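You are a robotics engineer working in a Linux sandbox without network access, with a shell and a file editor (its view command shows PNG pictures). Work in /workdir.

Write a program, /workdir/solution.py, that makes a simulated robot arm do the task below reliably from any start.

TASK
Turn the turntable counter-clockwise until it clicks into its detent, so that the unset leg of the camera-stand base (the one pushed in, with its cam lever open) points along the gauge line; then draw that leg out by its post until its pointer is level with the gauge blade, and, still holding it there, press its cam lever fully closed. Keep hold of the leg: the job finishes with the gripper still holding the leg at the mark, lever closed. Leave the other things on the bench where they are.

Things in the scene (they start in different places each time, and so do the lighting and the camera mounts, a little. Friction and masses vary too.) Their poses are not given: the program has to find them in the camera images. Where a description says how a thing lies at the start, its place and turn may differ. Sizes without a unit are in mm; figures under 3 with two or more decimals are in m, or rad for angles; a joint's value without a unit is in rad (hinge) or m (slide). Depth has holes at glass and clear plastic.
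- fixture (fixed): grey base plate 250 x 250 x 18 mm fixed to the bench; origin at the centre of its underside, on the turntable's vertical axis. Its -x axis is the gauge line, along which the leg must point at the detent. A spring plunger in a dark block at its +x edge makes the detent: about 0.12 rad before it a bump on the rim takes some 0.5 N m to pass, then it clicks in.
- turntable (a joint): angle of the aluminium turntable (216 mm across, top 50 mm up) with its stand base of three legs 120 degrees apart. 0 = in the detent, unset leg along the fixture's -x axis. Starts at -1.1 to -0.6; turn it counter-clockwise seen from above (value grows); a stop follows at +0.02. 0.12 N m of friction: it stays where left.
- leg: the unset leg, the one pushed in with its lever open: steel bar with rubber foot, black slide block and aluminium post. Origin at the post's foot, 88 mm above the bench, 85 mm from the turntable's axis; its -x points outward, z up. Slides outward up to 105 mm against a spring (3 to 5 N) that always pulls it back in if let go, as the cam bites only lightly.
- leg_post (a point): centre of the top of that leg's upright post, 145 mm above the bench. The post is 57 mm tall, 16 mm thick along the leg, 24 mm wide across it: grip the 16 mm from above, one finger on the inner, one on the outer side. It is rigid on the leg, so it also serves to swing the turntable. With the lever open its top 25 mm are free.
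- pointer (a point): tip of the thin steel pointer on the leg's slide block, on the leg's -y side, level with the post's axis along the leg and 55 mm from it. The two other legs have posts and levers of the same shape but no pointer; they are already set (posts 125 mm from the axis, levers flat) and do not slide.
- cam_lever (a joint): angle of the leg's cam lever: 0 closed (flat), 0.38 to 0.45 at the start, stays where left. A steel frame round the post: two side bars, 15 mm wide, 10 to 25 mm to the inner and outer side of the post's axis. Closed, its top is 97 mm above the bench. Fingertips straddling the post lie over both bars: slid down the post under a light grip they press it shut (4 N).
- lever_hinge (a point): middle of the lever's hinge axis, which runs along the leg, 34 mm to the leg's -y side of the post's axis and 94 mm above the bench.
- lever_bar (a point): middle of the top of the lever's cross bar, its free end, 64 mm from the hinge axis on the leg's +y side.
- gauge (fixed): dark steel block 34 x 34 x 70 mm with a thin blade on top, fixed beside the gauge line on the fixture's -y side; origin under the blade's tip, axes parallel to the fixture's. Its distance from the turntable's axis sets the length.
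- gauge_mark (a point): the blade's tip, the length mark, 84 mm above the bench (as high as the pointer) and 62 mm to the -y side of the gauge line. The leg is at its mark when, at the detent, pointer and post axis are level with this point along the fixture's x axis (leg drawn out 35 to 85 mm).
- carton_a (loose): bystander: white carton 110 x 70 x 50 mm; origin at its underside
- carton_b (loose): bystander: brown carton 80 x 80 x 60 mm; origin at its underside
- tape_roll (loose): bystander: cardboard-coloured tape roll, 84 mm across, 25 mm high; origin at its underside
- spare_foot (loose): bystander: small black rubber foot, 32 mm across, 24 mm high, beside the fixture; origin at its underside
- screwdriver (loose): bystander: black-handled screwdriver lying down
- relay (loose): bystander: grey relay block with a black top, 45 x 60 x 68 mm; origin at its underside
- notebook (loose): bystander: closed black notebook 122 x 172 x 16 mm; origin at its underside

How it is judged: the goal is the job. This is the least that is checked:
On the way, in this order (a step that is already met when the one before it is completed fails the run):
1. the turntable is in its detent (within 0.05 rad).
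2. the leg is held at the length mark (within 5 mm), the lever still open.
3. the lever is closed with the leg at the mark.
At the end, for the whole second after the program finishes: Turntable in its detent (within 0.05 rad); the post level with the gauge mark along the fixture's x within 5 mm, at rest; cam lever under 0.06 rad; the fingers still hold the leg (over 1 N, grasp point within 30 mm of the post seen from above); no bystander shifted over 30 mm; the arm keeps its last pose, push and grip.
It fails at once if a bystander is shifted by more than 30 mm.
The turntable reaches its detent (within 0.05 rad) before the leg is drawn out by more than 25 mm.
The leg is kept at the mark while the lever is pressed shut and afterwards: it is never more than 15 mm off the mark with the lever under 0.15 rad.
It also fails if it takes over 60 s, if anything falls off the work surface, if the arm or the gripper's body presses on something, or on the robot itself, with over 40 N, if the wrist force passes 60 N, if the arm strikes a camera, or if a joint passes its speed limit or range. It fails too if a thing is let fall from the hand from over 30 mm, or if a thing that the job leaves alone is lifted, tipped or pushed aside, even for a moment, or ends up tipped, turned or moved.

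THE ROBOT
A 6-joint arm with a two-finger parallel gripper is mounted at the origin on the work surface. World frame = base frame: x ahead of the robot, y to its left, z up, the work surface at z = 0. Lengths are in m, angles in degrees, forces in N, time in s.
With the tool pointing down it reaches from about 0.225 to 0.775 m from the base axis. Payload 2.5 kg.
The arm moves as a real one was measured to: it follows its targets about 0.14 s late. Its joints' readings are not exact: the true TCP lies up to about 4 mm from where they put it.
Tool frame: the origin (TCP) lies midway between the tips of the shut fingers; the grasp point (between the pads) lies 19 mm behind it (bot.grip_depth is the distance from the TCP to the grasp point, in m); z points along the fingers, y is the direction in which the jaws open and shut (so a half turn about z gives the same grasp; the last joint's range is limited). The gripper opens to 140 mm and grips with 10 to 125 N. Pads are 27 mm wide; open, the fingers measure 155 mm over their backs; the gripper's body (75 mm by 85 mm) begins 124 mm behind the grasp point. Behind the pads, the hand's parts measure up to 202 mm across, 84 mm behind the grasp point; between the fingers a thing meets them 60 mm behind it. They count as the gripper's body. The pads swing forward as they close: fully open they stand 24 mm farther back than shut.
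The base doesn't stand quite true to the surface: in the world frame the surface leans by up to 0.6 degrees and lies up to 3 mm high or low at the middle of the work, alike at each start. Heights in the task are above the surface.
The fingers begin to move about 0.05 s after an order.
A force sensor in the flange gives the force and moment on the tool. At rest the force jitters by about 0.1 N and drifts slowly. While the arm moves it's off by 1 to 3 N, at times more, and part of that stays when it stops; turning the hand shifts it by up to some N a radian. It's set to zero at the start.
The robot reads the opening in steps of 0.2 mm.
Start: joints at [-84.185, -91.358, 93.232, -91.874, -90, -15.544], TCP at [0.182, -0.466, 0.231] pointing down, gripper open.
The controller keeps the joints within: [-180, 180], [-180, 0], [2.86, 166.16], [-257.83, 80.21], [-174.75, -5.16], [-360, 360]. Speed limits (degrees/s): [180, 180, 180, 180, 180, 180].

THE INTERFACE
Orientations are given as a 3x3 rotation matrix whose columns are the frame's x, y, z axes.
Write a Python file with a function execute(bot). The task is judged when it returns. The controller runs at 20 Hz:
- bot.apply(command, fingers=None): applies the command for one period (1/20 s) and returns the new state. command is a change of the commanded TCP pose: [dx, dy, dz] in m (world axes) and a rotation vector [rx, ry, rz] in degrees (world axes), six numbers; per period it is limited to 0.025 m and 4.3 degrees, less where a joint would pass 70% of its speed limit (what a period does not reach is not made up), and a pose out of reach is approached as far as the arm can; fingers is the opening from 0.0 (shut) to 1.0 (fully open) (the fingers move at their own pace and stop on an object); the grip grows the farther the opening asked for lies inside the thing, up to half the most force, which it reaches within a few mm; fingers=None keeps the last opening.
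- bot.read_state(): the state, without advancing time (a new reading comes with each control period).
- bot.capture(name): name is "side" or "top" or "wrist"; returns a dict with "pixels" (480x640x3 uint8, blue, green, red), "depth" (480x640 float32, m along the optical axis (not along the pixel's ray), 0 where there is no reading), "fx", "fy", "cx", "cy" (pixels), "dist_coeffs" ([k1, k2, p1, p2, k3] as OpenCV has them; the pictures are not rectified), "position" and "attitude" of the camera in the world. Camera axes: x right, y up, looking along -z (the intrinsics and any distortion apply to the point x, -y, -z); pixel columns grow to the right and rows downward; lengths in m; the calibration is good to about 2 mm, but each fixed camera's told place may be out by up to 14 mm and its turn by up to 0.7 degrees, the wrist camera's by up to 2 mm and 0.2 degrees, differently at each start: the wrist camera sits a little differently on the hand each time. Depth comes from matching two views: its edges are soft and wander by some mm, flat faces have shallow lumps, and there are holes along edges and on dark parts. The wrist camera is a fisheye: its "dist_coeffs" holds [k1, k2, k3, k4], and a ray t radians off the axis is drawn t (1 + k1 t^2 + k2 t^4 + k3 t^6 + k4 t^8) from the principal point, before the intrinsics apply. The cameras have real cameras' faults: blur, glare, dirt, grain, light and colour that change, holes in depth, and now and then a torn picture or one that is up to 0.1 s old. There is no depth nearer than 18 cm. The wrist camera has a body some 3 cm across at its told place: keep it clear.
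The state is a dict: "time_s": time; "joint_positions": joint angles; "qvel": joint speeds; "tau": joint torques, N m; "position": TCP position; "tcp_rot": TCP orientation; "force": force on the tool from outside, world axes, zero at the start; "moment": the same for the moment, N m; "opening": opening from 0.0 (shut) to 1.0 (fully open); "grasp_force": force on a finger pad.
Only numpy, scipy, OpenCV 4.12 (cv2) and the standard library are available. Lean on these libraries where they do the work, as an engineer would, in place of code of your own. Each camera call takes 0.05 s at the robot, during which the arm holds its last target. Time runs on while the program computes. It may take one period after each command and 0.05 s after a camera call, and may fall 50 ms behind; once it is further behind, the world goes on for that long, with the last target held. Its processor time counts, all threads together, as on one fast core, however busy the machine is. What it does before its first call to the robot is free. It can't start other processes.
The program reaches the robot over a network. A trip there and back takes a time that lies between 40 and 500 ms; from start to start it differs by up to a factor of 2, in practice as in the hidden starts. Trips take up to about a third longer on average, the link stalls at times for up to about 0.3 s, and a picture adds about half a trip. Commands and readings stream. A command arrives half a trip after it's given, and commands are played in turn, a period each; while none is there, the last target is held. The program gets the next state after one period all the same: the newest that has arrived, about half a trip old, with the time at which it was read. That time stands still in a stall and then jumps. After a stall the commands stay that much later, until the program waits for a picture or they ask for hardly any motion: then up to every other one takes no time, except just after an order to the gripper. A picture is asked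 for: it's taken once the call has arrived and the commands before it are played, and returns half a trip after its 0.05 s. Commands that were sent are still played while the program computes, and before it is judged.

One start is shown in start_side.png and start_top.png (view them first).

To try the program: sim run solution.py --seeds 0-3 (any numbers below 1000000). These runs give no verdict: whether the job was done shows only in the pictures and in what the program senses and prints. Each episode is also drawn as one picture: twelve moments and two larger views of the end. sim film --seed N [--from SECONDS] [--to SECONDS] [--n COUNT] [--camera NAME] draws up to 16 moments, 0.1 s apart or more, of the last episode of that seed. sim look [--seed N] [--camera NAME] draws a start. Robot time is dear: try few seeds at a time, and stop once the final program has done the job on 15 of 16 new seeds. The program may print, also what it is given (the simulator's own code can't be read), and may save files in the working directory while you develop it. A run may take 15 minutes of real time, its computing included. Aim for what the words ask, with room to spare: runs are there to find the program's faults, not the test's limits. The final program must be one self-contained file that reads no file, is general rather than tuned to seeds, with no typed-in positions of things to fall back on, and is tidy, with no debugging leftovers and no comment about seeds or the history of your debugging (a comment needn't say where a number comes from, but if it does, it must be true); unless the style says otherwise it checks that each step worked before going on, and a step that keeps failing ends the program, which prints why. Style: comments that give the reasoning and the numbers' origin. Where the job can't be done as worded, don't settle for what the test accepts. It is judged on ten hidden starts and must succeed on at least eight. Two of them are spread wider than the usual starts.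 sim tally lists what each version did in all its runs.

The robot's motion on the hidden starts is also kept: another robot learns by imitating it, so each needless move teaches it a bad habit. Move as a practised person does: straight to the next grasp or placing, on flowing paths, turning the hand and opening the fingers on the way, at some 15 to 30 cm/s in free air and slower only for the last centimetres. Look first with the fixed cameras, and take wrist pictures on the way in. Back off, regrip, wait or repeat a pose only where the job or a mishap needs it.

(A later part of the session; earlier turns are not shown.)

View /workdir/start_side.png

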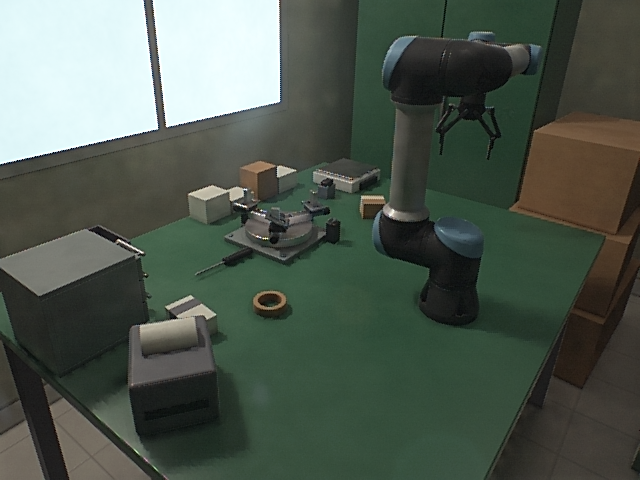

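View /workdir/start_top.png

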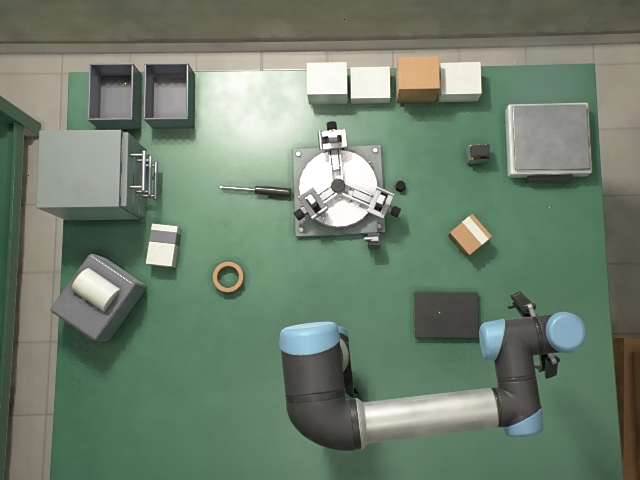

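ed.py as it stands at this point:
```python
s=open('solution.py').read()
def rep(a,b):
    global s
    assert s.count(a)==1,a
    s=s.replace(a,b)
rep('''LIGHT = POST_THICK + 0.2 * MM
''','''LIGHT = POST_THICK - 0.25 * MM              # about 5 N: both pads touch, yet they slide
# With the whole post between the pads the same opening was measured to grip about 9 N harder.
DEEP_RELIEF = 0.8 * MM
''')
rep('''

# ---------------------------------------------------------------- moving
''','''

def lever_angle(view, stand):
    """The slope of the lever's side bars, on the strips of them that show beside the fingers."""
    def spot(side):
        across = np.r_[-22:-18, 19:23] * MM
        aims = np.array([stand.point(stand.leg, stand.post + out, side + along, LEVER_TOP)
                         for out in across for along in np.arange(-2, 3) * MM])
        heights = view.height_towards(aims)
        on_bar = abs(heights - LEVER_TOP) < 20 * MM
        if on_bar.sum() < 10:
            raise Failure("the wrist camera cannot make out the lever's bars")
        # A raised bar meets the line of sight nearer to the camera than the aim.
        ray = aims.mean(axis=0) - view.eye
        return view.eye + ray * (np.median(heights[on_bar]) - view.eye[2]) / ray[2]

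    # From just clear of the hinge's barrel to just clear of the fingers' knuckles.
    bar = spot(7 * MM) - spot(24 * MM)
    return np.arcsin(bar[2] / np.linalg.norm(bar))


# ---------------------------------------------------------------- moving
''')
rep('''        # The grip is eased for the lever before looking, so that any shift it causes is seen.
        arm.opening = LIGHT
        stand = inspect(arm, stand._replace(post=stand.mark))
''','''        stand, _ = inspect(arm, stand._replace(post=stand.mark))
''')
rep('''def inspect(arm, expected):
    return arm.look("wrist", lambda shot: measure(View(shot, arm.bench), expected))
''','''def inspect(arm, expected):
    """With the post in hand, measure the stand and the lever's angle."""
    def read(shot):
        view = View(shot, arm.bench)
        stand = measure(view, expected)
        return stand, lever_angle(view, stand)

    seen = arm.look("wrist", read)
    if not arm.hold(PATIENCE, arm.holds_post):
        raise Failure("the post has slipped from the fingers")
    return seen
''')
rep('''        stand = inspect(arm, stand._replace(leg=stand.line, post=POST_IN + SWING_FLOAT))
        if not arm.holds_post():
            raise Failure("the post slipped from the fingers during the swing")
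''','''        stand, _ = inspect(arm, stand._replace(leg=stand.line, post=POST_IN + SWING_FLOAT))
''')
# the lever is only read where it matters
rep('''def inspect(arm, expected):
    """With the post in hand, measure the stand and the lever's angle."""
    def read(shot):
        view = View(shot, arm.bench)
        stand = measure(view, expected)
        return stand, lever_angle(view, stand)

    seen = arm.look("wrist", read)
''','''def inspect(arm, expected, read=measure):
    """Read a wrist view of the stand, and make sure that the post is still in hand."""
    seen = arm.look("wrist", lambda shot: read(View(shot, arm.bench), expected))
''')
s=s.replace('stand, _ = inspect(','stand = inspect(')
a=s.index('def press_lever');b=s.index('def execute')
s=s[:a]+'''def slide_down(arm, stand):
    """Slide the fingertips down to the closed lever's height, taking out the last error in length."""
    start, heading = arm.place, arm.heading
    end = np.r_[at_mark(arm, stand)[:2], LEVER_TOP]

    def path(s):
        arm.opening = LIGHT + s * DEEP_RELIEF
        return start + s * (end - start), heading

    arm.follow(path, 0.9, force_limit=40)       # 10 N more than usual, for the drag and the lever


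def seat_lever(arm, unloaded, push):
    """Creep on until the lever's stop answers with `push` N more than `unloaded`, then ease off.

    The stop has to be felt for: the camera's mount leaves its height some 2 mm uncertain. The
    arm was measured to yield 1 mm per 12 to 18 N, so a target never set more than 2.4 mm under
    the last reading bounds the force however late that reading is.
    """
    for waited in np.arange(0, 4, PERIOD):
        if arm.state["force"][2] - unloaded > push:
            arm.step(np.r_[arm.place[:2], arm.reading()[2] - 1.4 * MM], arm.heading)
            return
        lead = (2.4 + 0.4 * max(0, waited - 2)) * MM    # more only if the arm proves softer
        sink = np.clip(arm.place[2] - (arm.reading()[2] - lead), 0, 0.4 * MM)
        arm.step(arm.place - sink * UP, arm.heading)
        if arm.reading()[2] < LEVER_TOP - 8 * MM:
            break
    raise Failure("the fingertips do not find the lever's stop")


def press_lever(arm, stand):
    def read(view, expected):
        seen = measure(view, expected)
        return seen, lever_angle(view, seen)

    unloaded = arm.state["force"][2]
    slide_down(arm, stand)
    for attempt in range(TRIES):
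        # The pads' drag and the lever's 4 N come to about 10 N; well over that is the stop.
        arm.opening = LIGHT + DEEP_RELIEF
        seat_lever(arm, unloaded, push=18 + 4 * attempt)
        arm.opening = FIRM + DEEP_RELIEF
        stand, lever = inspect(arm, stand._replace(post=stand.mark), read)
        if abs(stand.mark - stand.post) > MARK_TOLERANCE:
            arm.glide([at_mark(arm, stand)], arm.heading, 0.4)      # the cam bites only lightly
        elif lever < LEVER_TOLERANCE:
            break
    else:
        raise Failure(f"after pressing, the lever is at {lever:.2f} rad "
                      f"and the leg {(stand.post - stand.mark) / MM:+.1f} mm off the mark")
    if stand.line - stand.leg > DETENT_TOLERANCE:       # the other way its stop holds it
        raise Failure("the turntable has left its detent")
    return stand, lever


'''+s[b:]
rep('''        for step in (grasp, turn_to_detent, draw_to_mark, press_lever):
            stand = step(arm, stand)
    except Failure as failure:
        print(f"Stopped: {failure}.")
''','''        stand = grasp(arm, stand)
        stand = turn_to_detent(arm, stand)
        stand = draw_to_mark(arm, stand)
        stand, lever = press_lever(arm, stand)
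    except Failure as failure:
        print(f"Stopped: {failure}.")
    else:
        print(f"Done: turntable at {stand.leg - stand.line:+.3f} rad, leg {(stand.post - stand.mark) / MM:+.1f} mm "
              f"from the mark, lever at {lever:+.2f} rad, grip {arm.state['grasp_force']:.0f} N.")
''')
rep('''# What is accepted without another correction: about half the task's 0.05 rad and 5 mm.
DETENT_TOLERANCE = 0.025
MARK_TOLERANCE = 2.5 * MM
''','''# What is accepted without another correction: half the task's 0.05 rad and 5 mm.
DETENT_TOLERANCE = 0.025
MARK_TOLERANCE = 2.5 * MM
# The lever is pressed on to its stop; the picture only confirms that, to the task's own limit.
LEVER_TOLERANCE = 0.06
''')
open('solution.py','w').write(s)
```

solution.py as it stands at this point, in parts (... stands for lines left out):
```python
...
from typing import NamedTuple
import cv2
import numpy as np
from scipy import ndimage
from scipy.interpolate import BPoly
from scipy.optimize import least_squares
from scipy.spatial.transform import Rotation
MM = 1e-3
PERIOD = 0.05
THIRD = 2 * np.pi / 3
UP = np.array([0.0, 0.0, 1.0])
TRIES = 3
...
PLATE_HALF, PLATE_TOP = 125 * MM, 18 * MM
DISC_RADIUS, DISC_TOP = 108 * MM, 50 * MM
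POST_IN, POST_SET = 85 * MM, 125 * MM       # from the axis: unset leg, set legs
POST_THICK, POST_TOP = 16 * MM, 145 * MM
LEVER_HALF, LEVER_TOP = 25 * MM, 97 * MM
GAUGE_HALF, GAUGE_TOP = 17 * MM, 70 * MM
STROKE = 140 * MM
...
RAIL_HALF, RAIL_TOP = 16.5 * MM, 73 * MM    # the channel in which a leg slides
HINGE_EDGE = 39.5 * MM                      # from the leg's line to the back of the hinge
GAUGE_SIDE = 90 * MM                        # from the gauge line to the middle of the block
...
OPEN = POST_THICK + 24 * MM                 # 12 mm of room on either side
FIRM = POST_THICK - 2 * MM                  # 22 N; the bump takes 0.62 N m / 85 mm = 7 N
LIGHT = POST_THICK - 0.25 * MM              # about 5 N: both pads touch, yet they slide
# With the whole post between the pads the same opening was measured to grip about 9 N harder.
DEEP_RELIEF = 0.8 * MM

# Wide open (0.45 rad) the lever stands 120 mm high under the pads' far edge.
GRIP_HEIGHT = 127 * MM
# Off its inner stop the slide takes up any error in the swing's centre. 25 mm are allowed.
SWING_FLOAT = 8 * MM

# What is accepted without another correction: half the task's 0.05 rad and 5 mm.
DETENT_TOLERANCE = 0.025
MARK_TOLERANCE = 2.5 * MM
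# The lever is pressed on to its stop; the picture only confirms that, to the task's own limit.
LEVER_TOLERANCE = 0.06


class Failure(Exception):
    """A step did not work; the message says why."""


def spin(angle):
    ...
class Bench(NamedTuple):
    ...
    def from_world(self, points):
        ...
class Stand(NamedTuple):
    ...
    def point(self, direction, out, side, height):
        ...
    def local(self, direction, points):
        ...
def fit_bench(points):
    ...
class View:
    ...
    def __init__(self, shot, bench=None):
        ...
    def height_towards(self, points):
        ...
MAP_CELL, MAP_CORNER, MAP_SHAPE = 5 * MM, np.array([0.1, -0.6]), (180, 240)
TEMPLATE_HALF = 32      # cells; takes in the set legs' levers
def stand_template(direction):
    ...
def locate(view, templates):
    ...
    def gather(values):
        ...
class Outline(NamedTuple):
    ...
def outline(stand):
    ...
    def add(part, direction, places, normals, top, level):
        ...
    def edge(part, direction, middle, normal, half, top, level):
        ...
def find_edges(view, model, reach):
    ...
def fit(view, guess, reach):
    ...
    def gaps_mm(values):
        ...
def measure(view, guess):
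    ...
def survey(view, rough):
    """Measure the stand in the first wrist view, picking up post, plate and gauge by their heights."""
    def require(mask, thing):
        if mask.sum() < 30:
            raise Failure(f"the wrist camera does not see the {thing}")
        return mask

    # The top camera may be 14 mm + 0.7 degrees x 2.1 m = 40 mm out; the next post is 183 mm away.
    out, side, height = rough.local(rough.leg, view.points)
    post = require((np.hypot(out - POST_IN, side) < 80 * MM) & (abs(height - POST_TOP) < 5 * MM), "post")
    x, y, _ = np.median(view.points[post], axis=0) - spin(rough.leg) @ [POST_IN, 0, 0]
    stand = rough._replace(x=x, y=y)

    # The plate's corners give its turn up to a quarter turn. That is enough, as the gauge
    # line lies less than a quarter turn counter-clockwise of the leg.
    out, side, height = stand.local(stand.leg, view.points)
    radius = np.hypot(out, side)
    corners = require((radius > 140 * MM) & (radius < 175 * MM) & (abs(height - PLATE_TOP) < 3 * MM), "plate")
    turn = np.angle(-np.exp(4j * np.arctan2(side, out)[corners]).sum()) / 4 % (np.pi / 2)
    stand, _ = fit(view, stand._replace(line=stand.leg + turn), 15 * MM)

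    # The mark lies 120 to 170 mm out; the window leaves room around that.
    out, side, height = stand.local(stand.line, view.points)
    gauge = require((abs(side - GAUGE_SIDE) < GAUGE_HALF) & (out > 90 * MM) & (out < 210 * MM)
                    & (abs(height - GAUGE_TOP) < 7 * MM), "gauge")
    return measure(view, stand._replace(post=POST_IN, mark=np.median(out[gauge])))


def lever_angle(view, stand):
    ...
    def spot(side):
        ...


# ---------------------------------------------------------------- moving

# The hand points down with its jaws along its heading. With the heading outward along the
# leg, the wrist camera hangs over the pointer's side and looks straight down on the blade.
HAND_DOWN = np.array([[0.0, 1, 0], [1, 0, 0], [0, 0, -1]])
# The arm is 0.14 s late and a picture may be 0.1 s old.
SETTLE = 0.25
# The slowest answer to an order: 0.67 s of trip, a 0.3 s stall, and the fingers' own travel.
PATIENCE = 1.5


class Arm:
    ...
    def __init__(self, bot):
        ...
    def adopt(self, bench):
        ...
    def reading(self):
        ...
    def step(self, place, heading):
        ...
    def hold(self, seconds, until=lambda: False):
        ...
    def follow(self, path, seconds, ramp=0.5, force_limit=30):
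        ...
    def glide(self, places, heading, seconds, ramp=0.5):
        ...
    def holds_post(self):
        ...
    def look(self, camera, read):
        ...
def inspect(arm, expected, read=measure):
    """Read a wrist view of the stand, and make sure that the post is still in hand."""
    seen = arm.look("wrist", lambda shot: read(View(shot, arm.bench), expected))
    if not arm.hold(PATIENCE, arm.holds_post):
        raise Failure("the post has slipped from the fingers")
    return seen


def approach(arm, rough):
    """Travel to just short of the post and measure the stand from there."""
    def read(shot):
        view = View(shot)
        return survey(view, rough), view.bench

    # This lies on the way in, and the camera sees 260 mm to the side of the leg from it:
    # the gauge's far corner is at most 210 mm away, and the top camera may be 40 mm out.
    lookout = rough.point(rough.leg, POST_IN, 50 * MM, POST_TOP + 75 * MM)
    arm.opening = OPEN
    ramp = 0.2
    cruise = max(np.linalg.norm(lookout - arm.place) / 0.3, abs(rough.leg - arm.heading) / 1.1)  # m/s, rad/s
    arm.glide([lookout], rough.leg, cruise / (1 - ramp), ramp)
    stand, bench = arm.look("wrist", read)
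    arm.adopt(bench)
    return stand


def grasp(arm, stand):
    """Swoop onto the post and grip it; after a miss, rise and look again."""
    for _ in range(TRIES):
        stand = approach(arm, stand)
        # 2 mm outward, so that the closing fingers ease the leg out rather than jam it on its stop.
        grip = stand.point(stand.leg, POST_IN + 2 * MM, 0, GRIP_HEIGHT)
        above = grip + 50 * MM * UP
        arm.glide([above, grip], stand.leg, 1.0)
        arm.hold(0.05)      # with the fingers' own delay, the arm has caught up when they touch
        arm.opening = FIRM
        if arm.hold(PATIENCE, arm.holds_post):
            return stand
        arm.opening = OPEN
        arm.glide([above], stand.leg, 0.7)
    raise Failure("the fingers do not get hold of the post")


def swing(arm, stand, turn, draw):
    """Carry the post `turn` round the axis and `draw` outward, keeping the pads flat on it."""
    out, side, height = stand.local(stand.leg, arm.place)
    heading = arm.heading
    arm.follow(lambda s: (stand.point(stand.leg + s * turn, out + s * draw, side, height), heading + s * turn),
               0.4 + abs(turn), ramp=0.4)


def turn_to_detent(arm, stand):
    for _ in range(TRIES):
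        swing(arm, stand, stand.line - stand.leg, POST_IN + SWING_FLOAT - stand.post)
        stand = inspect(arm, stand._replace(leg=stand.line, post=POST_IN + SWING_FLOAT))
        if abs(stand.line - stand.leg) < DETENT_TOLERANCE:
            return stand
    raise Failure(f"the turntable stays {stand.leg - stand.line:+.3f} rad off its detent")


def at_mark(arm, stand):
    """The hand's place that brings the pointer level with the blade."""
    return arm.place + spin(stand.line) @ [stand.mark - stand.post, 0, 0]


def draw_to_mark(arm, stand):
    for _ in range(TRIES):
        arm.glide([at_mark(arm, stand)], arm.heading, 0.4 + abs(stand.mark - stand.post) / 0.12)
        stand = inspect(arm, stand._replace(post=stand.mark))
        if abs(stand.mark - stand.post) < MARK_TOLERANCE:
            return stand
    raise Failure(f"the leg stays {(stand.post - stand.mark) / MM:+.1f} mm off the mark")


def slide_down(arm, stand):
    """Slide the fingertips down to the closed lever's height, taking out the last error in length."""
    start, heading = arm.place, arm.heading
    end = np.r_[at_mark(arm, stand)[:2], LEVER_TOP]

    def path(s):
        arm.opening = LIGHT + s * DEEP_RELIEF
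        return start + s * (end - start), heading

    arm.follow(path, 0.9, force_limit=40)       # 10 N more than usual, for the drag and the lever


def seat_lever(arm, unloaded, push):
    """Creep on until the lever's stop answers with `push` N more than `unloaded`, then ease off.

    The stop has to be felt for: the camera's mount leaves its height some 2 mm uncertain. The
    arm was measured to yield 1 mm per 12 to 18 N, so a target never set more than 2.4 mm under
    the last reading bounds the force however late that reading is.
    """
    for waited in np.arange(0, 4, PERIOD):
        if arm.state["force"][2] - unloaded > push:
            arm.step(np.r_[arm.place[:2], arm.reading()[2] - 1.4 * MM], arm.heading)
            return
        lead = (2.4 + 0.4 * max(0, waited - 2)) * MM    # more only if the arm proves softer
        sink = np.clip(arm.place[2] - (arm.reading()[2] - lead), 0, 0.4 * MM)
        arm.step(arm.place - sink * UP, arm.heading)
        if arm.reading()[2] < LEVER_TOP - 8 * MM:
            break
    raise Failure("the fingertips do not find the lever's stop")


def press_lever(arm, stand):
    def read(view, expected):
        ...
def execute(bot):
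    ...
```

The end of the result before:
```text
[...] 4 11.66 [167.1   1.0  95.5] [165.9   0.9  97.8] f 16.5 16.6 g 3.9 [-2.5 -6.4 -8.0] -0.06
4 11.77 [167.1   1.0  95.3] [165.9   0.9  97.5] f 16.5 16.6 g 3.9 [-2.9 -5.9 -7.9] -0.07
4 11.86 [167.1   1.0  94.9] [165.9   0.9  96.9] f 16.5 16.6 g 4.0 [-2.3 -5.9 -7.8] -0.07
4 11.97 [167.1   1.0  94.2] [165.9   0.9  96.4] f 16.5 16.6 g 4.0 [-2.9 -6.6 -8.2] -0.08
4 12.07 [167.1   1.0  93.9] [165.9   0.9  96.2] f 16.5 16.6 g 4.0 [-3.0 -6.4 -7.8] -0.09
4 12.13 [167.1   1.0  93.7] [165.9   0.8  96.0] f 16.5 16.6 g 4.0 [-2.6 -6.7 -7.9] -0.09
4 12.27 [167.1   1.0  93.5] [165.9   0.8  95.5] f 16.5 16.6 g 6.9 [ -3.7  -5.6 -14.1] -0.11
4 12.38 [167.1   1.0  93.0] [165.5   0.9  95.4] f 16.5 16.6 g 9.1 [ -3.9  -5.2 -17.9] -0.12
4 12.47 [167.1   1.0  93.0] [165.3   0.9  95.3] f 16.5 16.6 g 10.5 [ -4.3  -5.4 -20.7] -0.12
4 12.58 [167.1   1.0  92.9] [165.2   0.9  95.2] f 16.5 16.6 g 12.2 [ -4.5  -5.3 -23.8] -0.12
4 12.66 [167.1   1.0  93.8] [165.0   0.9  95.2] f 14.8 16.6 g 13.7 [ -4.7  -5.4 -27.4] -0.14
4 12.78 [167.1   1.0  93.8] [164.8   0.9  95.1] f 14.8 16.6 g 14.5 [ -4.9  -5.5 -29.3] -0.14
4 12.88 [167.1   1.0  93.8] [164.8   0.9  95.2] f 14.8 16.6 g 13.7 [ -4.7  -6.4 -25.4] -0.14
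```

```bash
cd /workdir; cat > ov.py <<'E'
import sys,pickle,collections
from solution import *
ims=[];T={d: stand_template(d) for d in np.radians(np.arange(0, 360, 5))}
for f in sys.argv[1:]:
    o=pickle.load(open(f,'rb'));v=View(o['w'][0]);S=Stand(*o['fits'][0]);m=outline(S);fd,tr=find_edges(v,m,.004)
    r=locate(View(o['top']),T)
    print(f,'rough err',np.round((np.array(r)-S)[:3],3),{str(k):n for k,n in collections.Counter(m.part[tr]).items()})
    im=cv2.resize(((o['w'][0]['pixels']/255)**.7*255).astype(np.uint8),None,fx=2,fy=2)
    px=v.lens.projectPoints((np.c_[fd,m.top][:,None]-v.eye)@v.attitude,np.zeros(3),np.zeros(3),*v.intrinsics)[0][:,0]
    for p,t in zip(px,tr):cv2.circle(im,tuple((p*2+1).astype(int).tolist()),2,(0,255,255) if t else (0,0,255),-1)
    ims.append(im[:800,50:950])
    E=Stand(*o['fits'][-1])
    for i,w in enumerate(o['w'][1:],1):
        vv=View(w,v.bench);s=measure(vv,E._replace(leg=E.line,post=E.mark if i>=len(o['w'])-2 else .093))
        print('   %.4f %.1f %.1f'%(s.leg-s.line,s.post*1e3,s.mark*1e3),{str(k):n for k,n in collections.Counter(fit(vv,s,.004)[1]).items()})
cv2.imwrite('a.png',np.vstack([np.hstack(ims[:2]),np.hstack(ims[2:4])]))
E
python3 ov.py d/s_*
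```

View /workdir/a.png

```text
d/s_122008.pkl rough err [ 0.002  0.007 -0.067] {'turntable': 126, 'plate': 176, 'gauge': 20, 'gauge back': 10, 'legs': 68, 'lever': 12}
   -0.0180 93.1 138.6 {'turntable': 102, 'plate': 106, 'gauge': 20, 'gauge back': 10, 'legs': 107, 'lever': 12}
   -0.0055 138.3 138.7 {'turntable': 105, 'plate': 112, 'gauge': 20, 'gauge back': 10, 'legs': 121, 'lever': 12}
   0.0170 138.1 138.8 {'turntable': 99, 'plate': 113, 'gauge': 20, 'gauge back': 10, 'legs': 107, 'lever': 12}
d/s_133796.pkl rough err [ 0.003 -0.007  0.008] {'turntable': 120, 'plate': 196, 'gauge': 17, 'gauge back': 10, 'legs': 82, 'lever': 4}
   -0.0258 96.8 166.8 {'turntable': 101, 'plate': 114, 'gauge': 17, 'gauge back': 9, 'legs': 110, 'lever': 12}
   0.0026 93.7 166.7 {'turntable': 87, 'plate': 115, 'gauge': 20, 'gauge back': 10, 'legs': 104, 'lever': 12}
   0.0050 166.0 166.7 {'turntable': 111, 'plate': 117, 'gauge': 19, 'gauge back': 9, 'legs': 111, 'lever': 14}
   0.0185 166.4 167.2 {'turntable': 71, 'plate': 104, 'gauge': 18, 'gauge back': 9, 'legs': 107, 'lever': 14}
d/s_135991.pkl rough err [ 0.018 -0.001 -0.04 ] {'turntable': 129, 'plate': 191, 'gauge': 20, 'gauge back': 10, 'legs': 87, 'lever': 11}
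   -0.0046 92.7 139.9 {'turntable': 105, 'plate': 107, 'gauge': 19, 'gauge back': 10, 'legs': 109, 'lever': 12}
   -0.0004 139.6 139.8 {'turntable': 111, 'plate': 109, 'gauge': 19, 'gauge back': 10, 'legs': 119, 'lever': 12}
   0.0195 139.1 139.8 {'turntable': 108, 'plate': 118, 'gauge': 19, 'gauge back': 10, 'legs': 110, 'lever': 12}
d/s_149159.pkl rough err [ 0.003 -0.02   0.045] {'turntable': 112, 'plate': 179, 'gauge': 20, 'gauge back': 9, 'legs': 84, 'lever': 3}
Traceback (most recent call last):
  File "/workdir/ov.py", line 14, in <module>
    vv=View(w,v.bench);s=measure(vv,E._replace(leg=E.line,post=E.mark if i>=len(o['w'])-2 else .093))
                         ~~~~~~~^^^^^^^^^^^^^^^^^^^^^^^^^^^^^^^^^^^^^^^^^^^^^^^^^^^^^^^^^^^^^^^^^^^^^
  File "/workdir/solution.py", line 280, in measure
    raise Failure(f"the wrist camera cannot make out the {part}")
solution.Failure: the wrist camera cannot make out the legs
```

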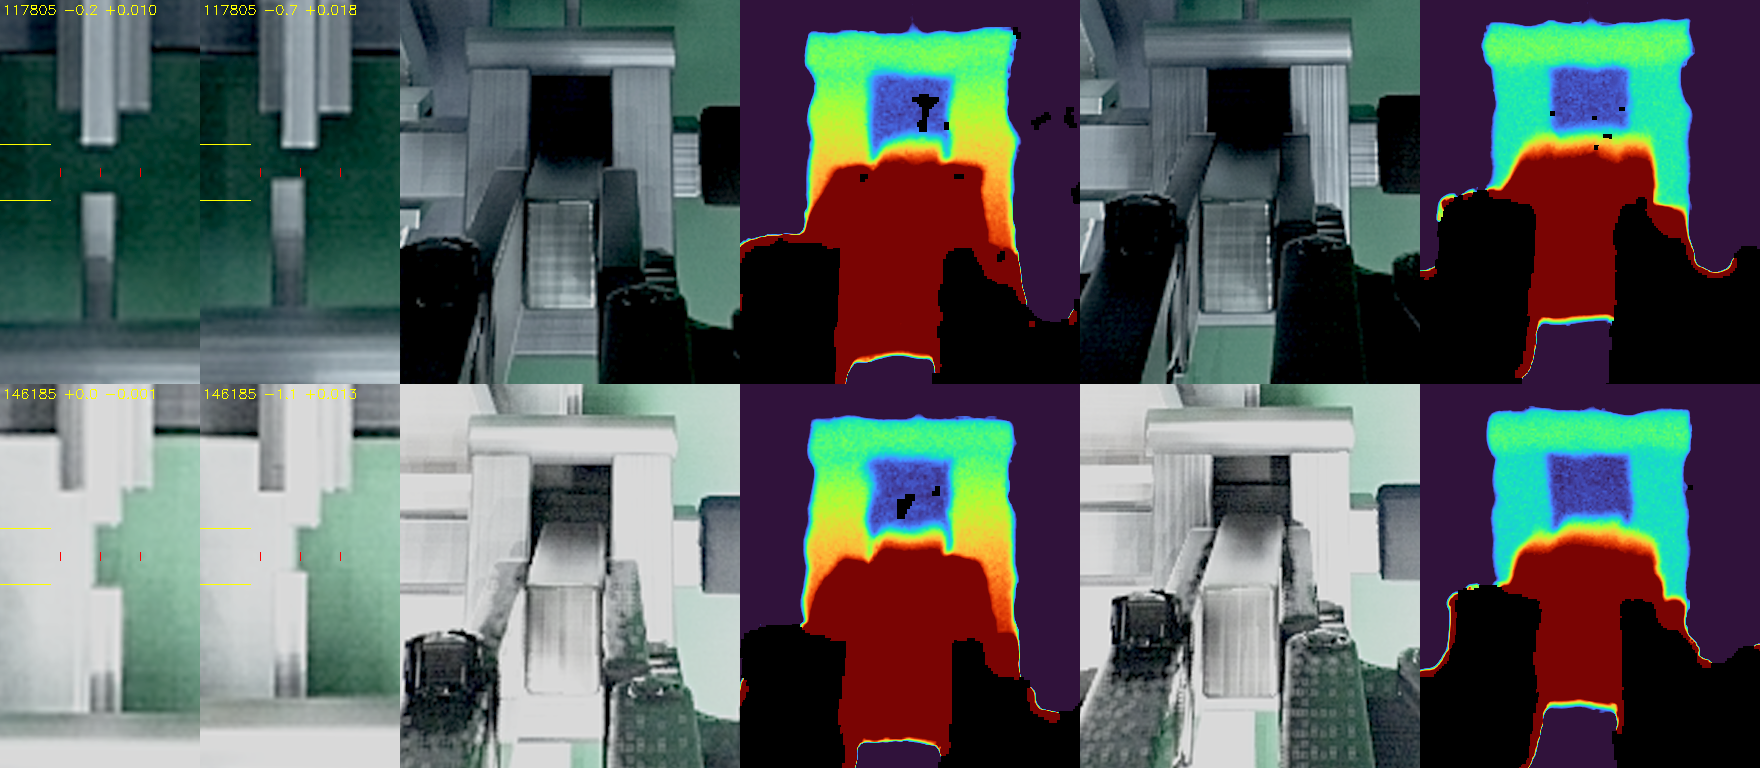

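```bash
cd /workdir; sed -i '/E=Stand/,/fit(vv/d' ov.py; python3 ov.py d/s_*
```

View /workdir/a.png

```text
d/s_122008.pkl rough err [ 0.002  0.007 -0.067] {'turntable': 126, 'plate': 176, 'gauge': 20, 'gauge back': 10, 'legs': 68, 'lever': 12}
d/s_133796.pkl rough err [ 0.003 -0.007  0.008] {'turntable': 120, 'plate': 196, 'gauge': 17, 'gauge back': 10, 'legs': 82, 'lever': 4}
d/s_135991.pkl rough err [ 0.018 -0.001 -0.04 ] {'turntable': 129, 'plate': 191, 'gauge': 20, 'gauge back': 10, 'legs': 87, 'lever': 11}
d/s_149159.pkl rough err [ 0.003 -0.02   0.045] {'turntable': 112, 'plate': 179, 'gauge': 20, 'gauge back': 9, 'legs': 84, 'lever': 3}
```

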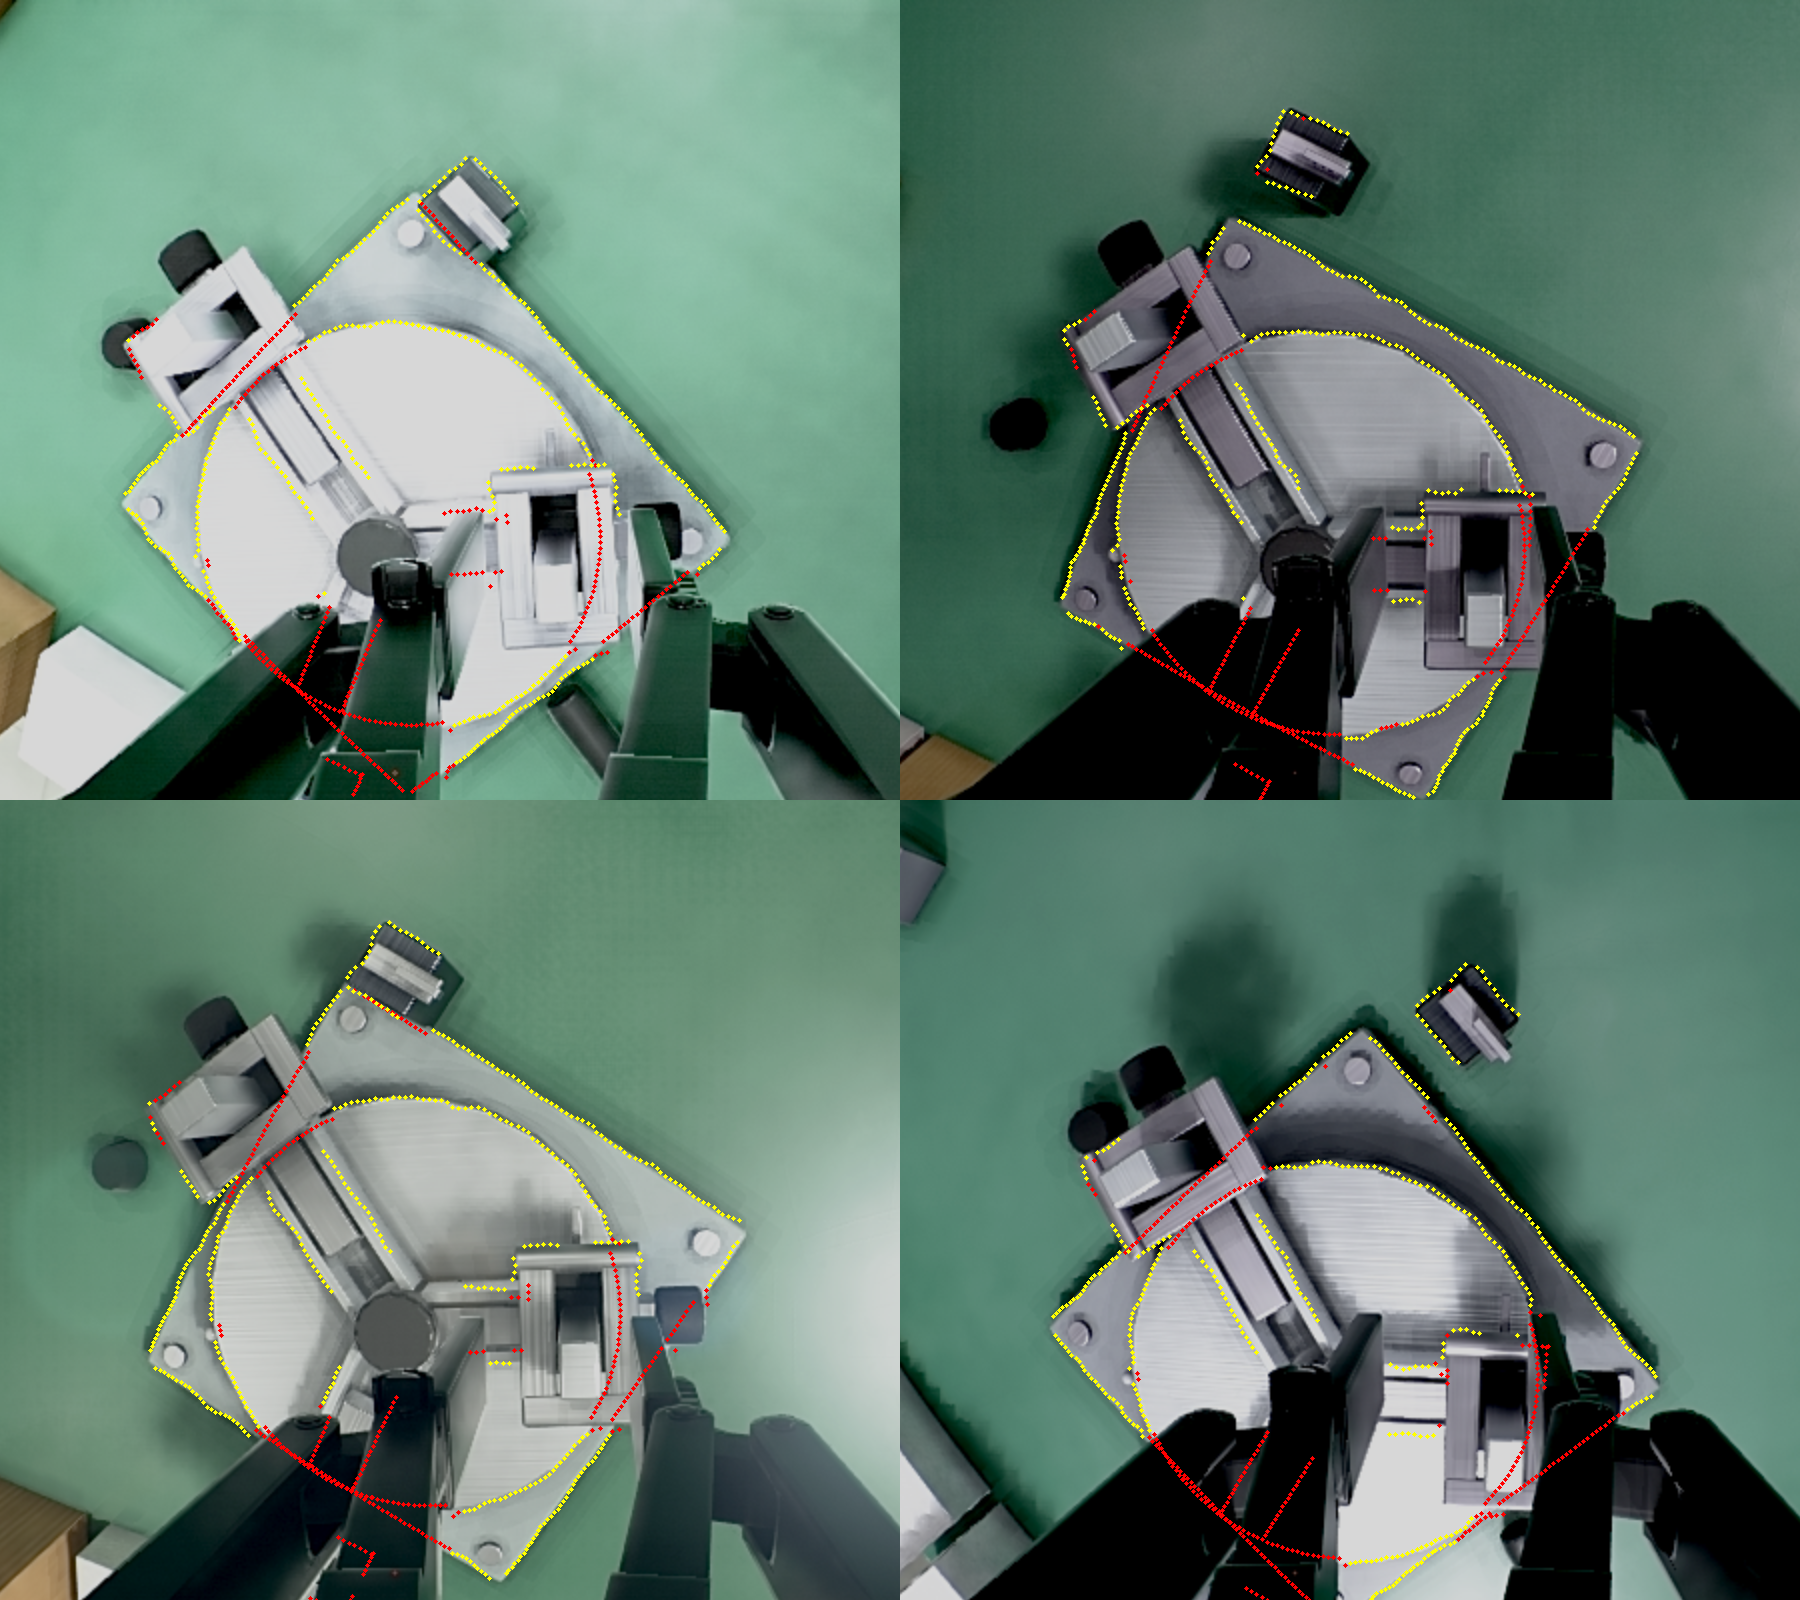

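```bash
cd /workdir; cat > ed.py <<'E'
s=open('solution.py').read()
def rep(a,b):
    global s
    assert s.count(a)==1,a
    s=s.replace(a,b)
rep('''    return measure(view, stand._replace(post=POST_IN, mark=np.median(out[gauge])))
''','''    stand = measure(view, stand._replace(post=POST_IN, mark=np.median(out[gauge])))
    return stand._replace(post=POST_IN)     # the spring holds it there more exactly than it is seen
''')
a=s.index('def approach');b=s.index('def seat_lever')
s=s[:a]+'''def approach(arm, rough):
    """Travel to just short of the post and measure the stand from there."""
    def read(shot):
        view = View(shot)
        return survey(view, rough), view.bench

    # This lies on the way in, and the camera sees 255 mm to the side of the leg from it:
    # the gauge's far corner is at most 210 mm away, and the top camera may be 40 mm out.
    lookout = rough.point(rough.leg, POST_IN, 45 * MM, POST_TOP + 75 * MM)
    arm.opening = STROKE        # half-closed fingers would hide the lever or the post
    ramp = 0.2
    cruise = max(np.linalg.norm(lookout - arm.place) / TRAVEL_SPEED, abs(rough.leg - arm.heading) / TURN_SPEED)
    arm.glide([lookout], rough.leg, max(0.6, cruise / (1 - ramp)), ramp)
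    try:
        stand, bench = arm.look("wrist", read)
    except Failure:     # something is out of the picture or hidden: take a wider view
        arm.glide([lookout + 80 * MM * UP], rough.leg, 0.7)
        stand, bench = arm.look("wrist", read)
    arm.adopt(bench)
    return stand


def grasp(arm, stand):
    """Swoop onto the post and grip it; after a miss, rise and look again."""
    for _ in range(TRIES):
        stand = approach(arm, stand)
        # 2 mm outward, so that the closing fingers ease the leg out rather than jam it on its stop;
        # and to the side by half the way that the pads will later travel across the post.
        grip = stand.point(stand.leg, POST_IN + 2 * MM, LEVER_SWEEP / 2, GRIP_HEIGHT)
        above = grip + 50 * MM * UP
        arm.opening = OPEN
        arm.glide([above, grip], stand.leg, 1.0)
        arm.hold(PERIOD)        # with the fingers' own delay, the arm has caught up when they touch
        arm.opening = FIRM
        if arm.hold(PATIENCE, arm.holds_post):
            return stand
        arm.opening = OPEN
        arm.glide([above], stand.leg, 0.7)
    raise Failure("the fingers do not get hold of the post")


def swing(arm, stand):
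    """Carry the post round the axis to the gauge line, keeping the pads flat on it."""
    out, side, height = stand.local(stand.leg, arm.place)
    turn = stand.line - stand.leg + SWING_EXTRA
    draw = POST_IN + SWING_FLOAT - stand.post
    heading = arm.heading

    def path(s):
        return stand.point(stand.leg + s * turn, out + s * draw, side, height), heading + s * (stand.line - heading)

    arm.follow(path, 0.5 + abs(turn) / TURN_SPEED, ramp=0.4)


def turn_to_detent(arm, stand):
    """Swing, and see that the turntable is in its detent before the leg is drawn."""
    for _ in range(TRIES):
        swing(arm, stand)
        stand = inspect(arm, stand._replace(leg=stand.line, post=POST_IN + SWING_FLOAT))
        if abs(stand.line - stand.leg) < DETENT_TOLERANCE:
            return stand
    raise Failure(f"the turntable stays {stand.leg - stand.line:+.3f} rad off its detent")


def at_mark(arm, stand):
    """The hand's place that puts the post on the gauge line with the pointer level with the blade."""
    return arm.place + stand.point(stand.line, stand.mark, 0, 0) - stand.point(stand.leg, stand.post, 0, 0)


def draw_to_mark(arm, stand):
    """Draw the leg out, and see that it is at the mark before the lever is touched."""
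    for _ in range(TRIES):
        arm.glide([at_mark(arm, stand)], stand.line, 0.4 + abs(stand.mark - stand.post) / DRAW_SPEED)
        stand = inspect(arm, stand._replace(leg=stand.line, post=stand.mark))
        if abs(stand.mark - stand.post) < MARK_TOLERANCE:
            return stand
    raise Failure(f"the leg stays {(stand.post - stand.mark) / MM:+.1f} mm off the mark")


def slide_down(arm, stand):
    """Slide the fingertips down to the closed lever's height, taking out the last error in length."""
    start, heading = arm.place, arm.heading
    end = at_mark(arm, stand) + spin(stand.line) @ [0, -LEVER_SWEEP, LEVER_TOP - start[2]]

    def path(s):
        arm.opening = LIGHT + s * DEEP_RELIEF
        return start + s * (end - start), heading

    arm.follow(path, 0.9, force_limit=40)       # 10 N more than usual, for the drag and the lever


'''+s[b:]
rep('''SWING_FLOAT = 8 * MM
''','''SWING_FLOAT = 8 * MM
# Aimed at the detent itself, the swing was measured to end about this much short. The stop is at +0.02.
SWING_EXTRA = 0.01
# The spot under the pads, 47 mm from the hinge, moves 47 mm x (1 - cos 0.42) across the leg as
# the lever shuts. The fingertips go with it, or their friction would turn the turntable.
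LEVER_SWEEP = 4 * MM
''')
rep('''half the task's 0.05 rad and 5 mm.
DETENT_TOLERANCE = 0.025''','''about half the task's 0.05 rad and 5 mm.
DETENT_TOLERANCE = 0.03''')
rep('''# The arm is 0.14 s late''','''TRAVEL_SPEED = 0.3      # m/s, the top of a person's pace in free air
DRAW_SPEED = 0.12       # m/s, with the leg in hand
TURN_SPEED = 1.1        # rad/s, under the controller's 4.3 degrees a period (1.5 rad/s)
# The arm is 0.14 s late''')
open('solution.py','w').write(s)
E
python3 ed.py; echo 'inspect.__defaults__=(measure,)' >> wrap.py; mkdir -p d/old; mv d/s_* d/old; cat solution.py wrap.py > dev.py; sim run dev.py --seeds 5-8
```

```text
seed 5: ran (13.68 s, 0.17 s of it while the program computed)
  peaks (forces smoothed over 0.04 s; joint_speed as a share of its limit): {'wrist_N': 28.27, 'joint_speed': 0.48}
  printed:
    fit c 0.5919 -0.0540 line 2.987 ang -1.0809 post 84.1 mark 166.7 err -82.5
    fit c 0.5912 -0.0555 line 2.993 ang -0.0111 post 94.9 mark 166.6 err -71.6
    fit c 0.5913 -0.0546 line 2.990 ang 0.0053 post 166.0 mark 166.9 err -0.8
    fit c 0.5918 -0.0547 line 2.988 ang 0.0126 post 166.6 mark 167.0 err -0.3
    Done: turntable at +0.013 rad, leg -0.3 mm from the mark, lever at +0.00 rad, grip 23 N.
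    d/s_133796.pkl
seed 6: ran (13.84 s, 0.21 s of it while the program computed)
  peaks (forces smoothed over 0.04 s; joint_speed as a share of its limit): {'wrist_N': 27.78, 'joint_speed': 0.44}
  printed:
    fit c 0.5727 0.0365 line 3.056 ang -0.7547 post 85.1 mark 120.4 err -35.3
    fit c 0.5711 0.0363 line 3.065 ang -0.0103 post 94.2 mark 120.1 err -25.9
    fit c 0.5713 0.0364 line 3.062 ang 0.0010 post 119.7 mark 120.4 err -0.6
    fit c 0.5713 0.0366 line 3.063 ang 0.0194 post 119.4 mark 120.4 err -1.0
    Done: turntable at +0.019 rad, leg -1.0 mm from the mark, lever at -0.01 rad, grip 23 N.
    d/s_157084.pkl
seed 7: ran (13.78 s, 0.23 s of it while the program computed)
  peaks (forces smoothed over 0.04 s; joint_speed as a share of its limit): {'wrist_N': 26.92, 'joint_speed': 0.42}
  printed:
    fit c 0.6102 0.1049 line 2.935 ang -0.6935 post 85.2 mark 154.7 err -69.5
    fit c 0.6088 0.1051 line 2.945 ang -0.0057 post 92.5 mark 155.0 err -62.4
    fit c 0.6090 0.1064 line 2.941 ang 0.0140 post 155.1 mark 154.6 err 0.6
    fit c 0.6093 0.1062 line 2.940 ang 0.0167 post 154.2 mark 154.8 err -0.6
    Done: turntable at +0.017 rad, leg -0.6 mm from the mark, lever at -0.00 rad, grip 22 N.
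    d/s_114979.pkl
seed 8: ran (12.88 s, 0.15 s of it while the program computed)
  peaks (forces smoothed over 0.04 s; joint_speed as a share of its limit): {'wrist_N': 27.2, 'joint_speed': 0.44}
  printed:
    fit c 0.5886 0.0993 line 3.392 ang -1.0505 post 84.2 mark 126.3 err -42.1
    fit c 0.5870 0.0991 line 3.394 ang 0.0003 post 93.5 mark 125.2 err -31.7
    fit c 0.5866 0.0995 line 3.391 ang 0.0060 post 124.7 mark 125.7 err -1.0
    fit c 0.5868 0.0995 line 3.391 ang 0.0168 post 124.2 mark 125.7 err -1.6
    Done: turntable at +0.017 rad, leg -1.6 mm from the mark, lever at -0.01 rad, grip 24 N.
    d/s_153080.pkl
seed 5 drawn, picture: /workdir/pics/film_19_5.png
seed 6 drawn, picture: /workdir/pics/film_19_6.png
seed 7 drawn, picture: /workdir/pics/film_19_7.png
seed 8 drawn, picture: /workdir/pics/film_19_8.png
4 run
```

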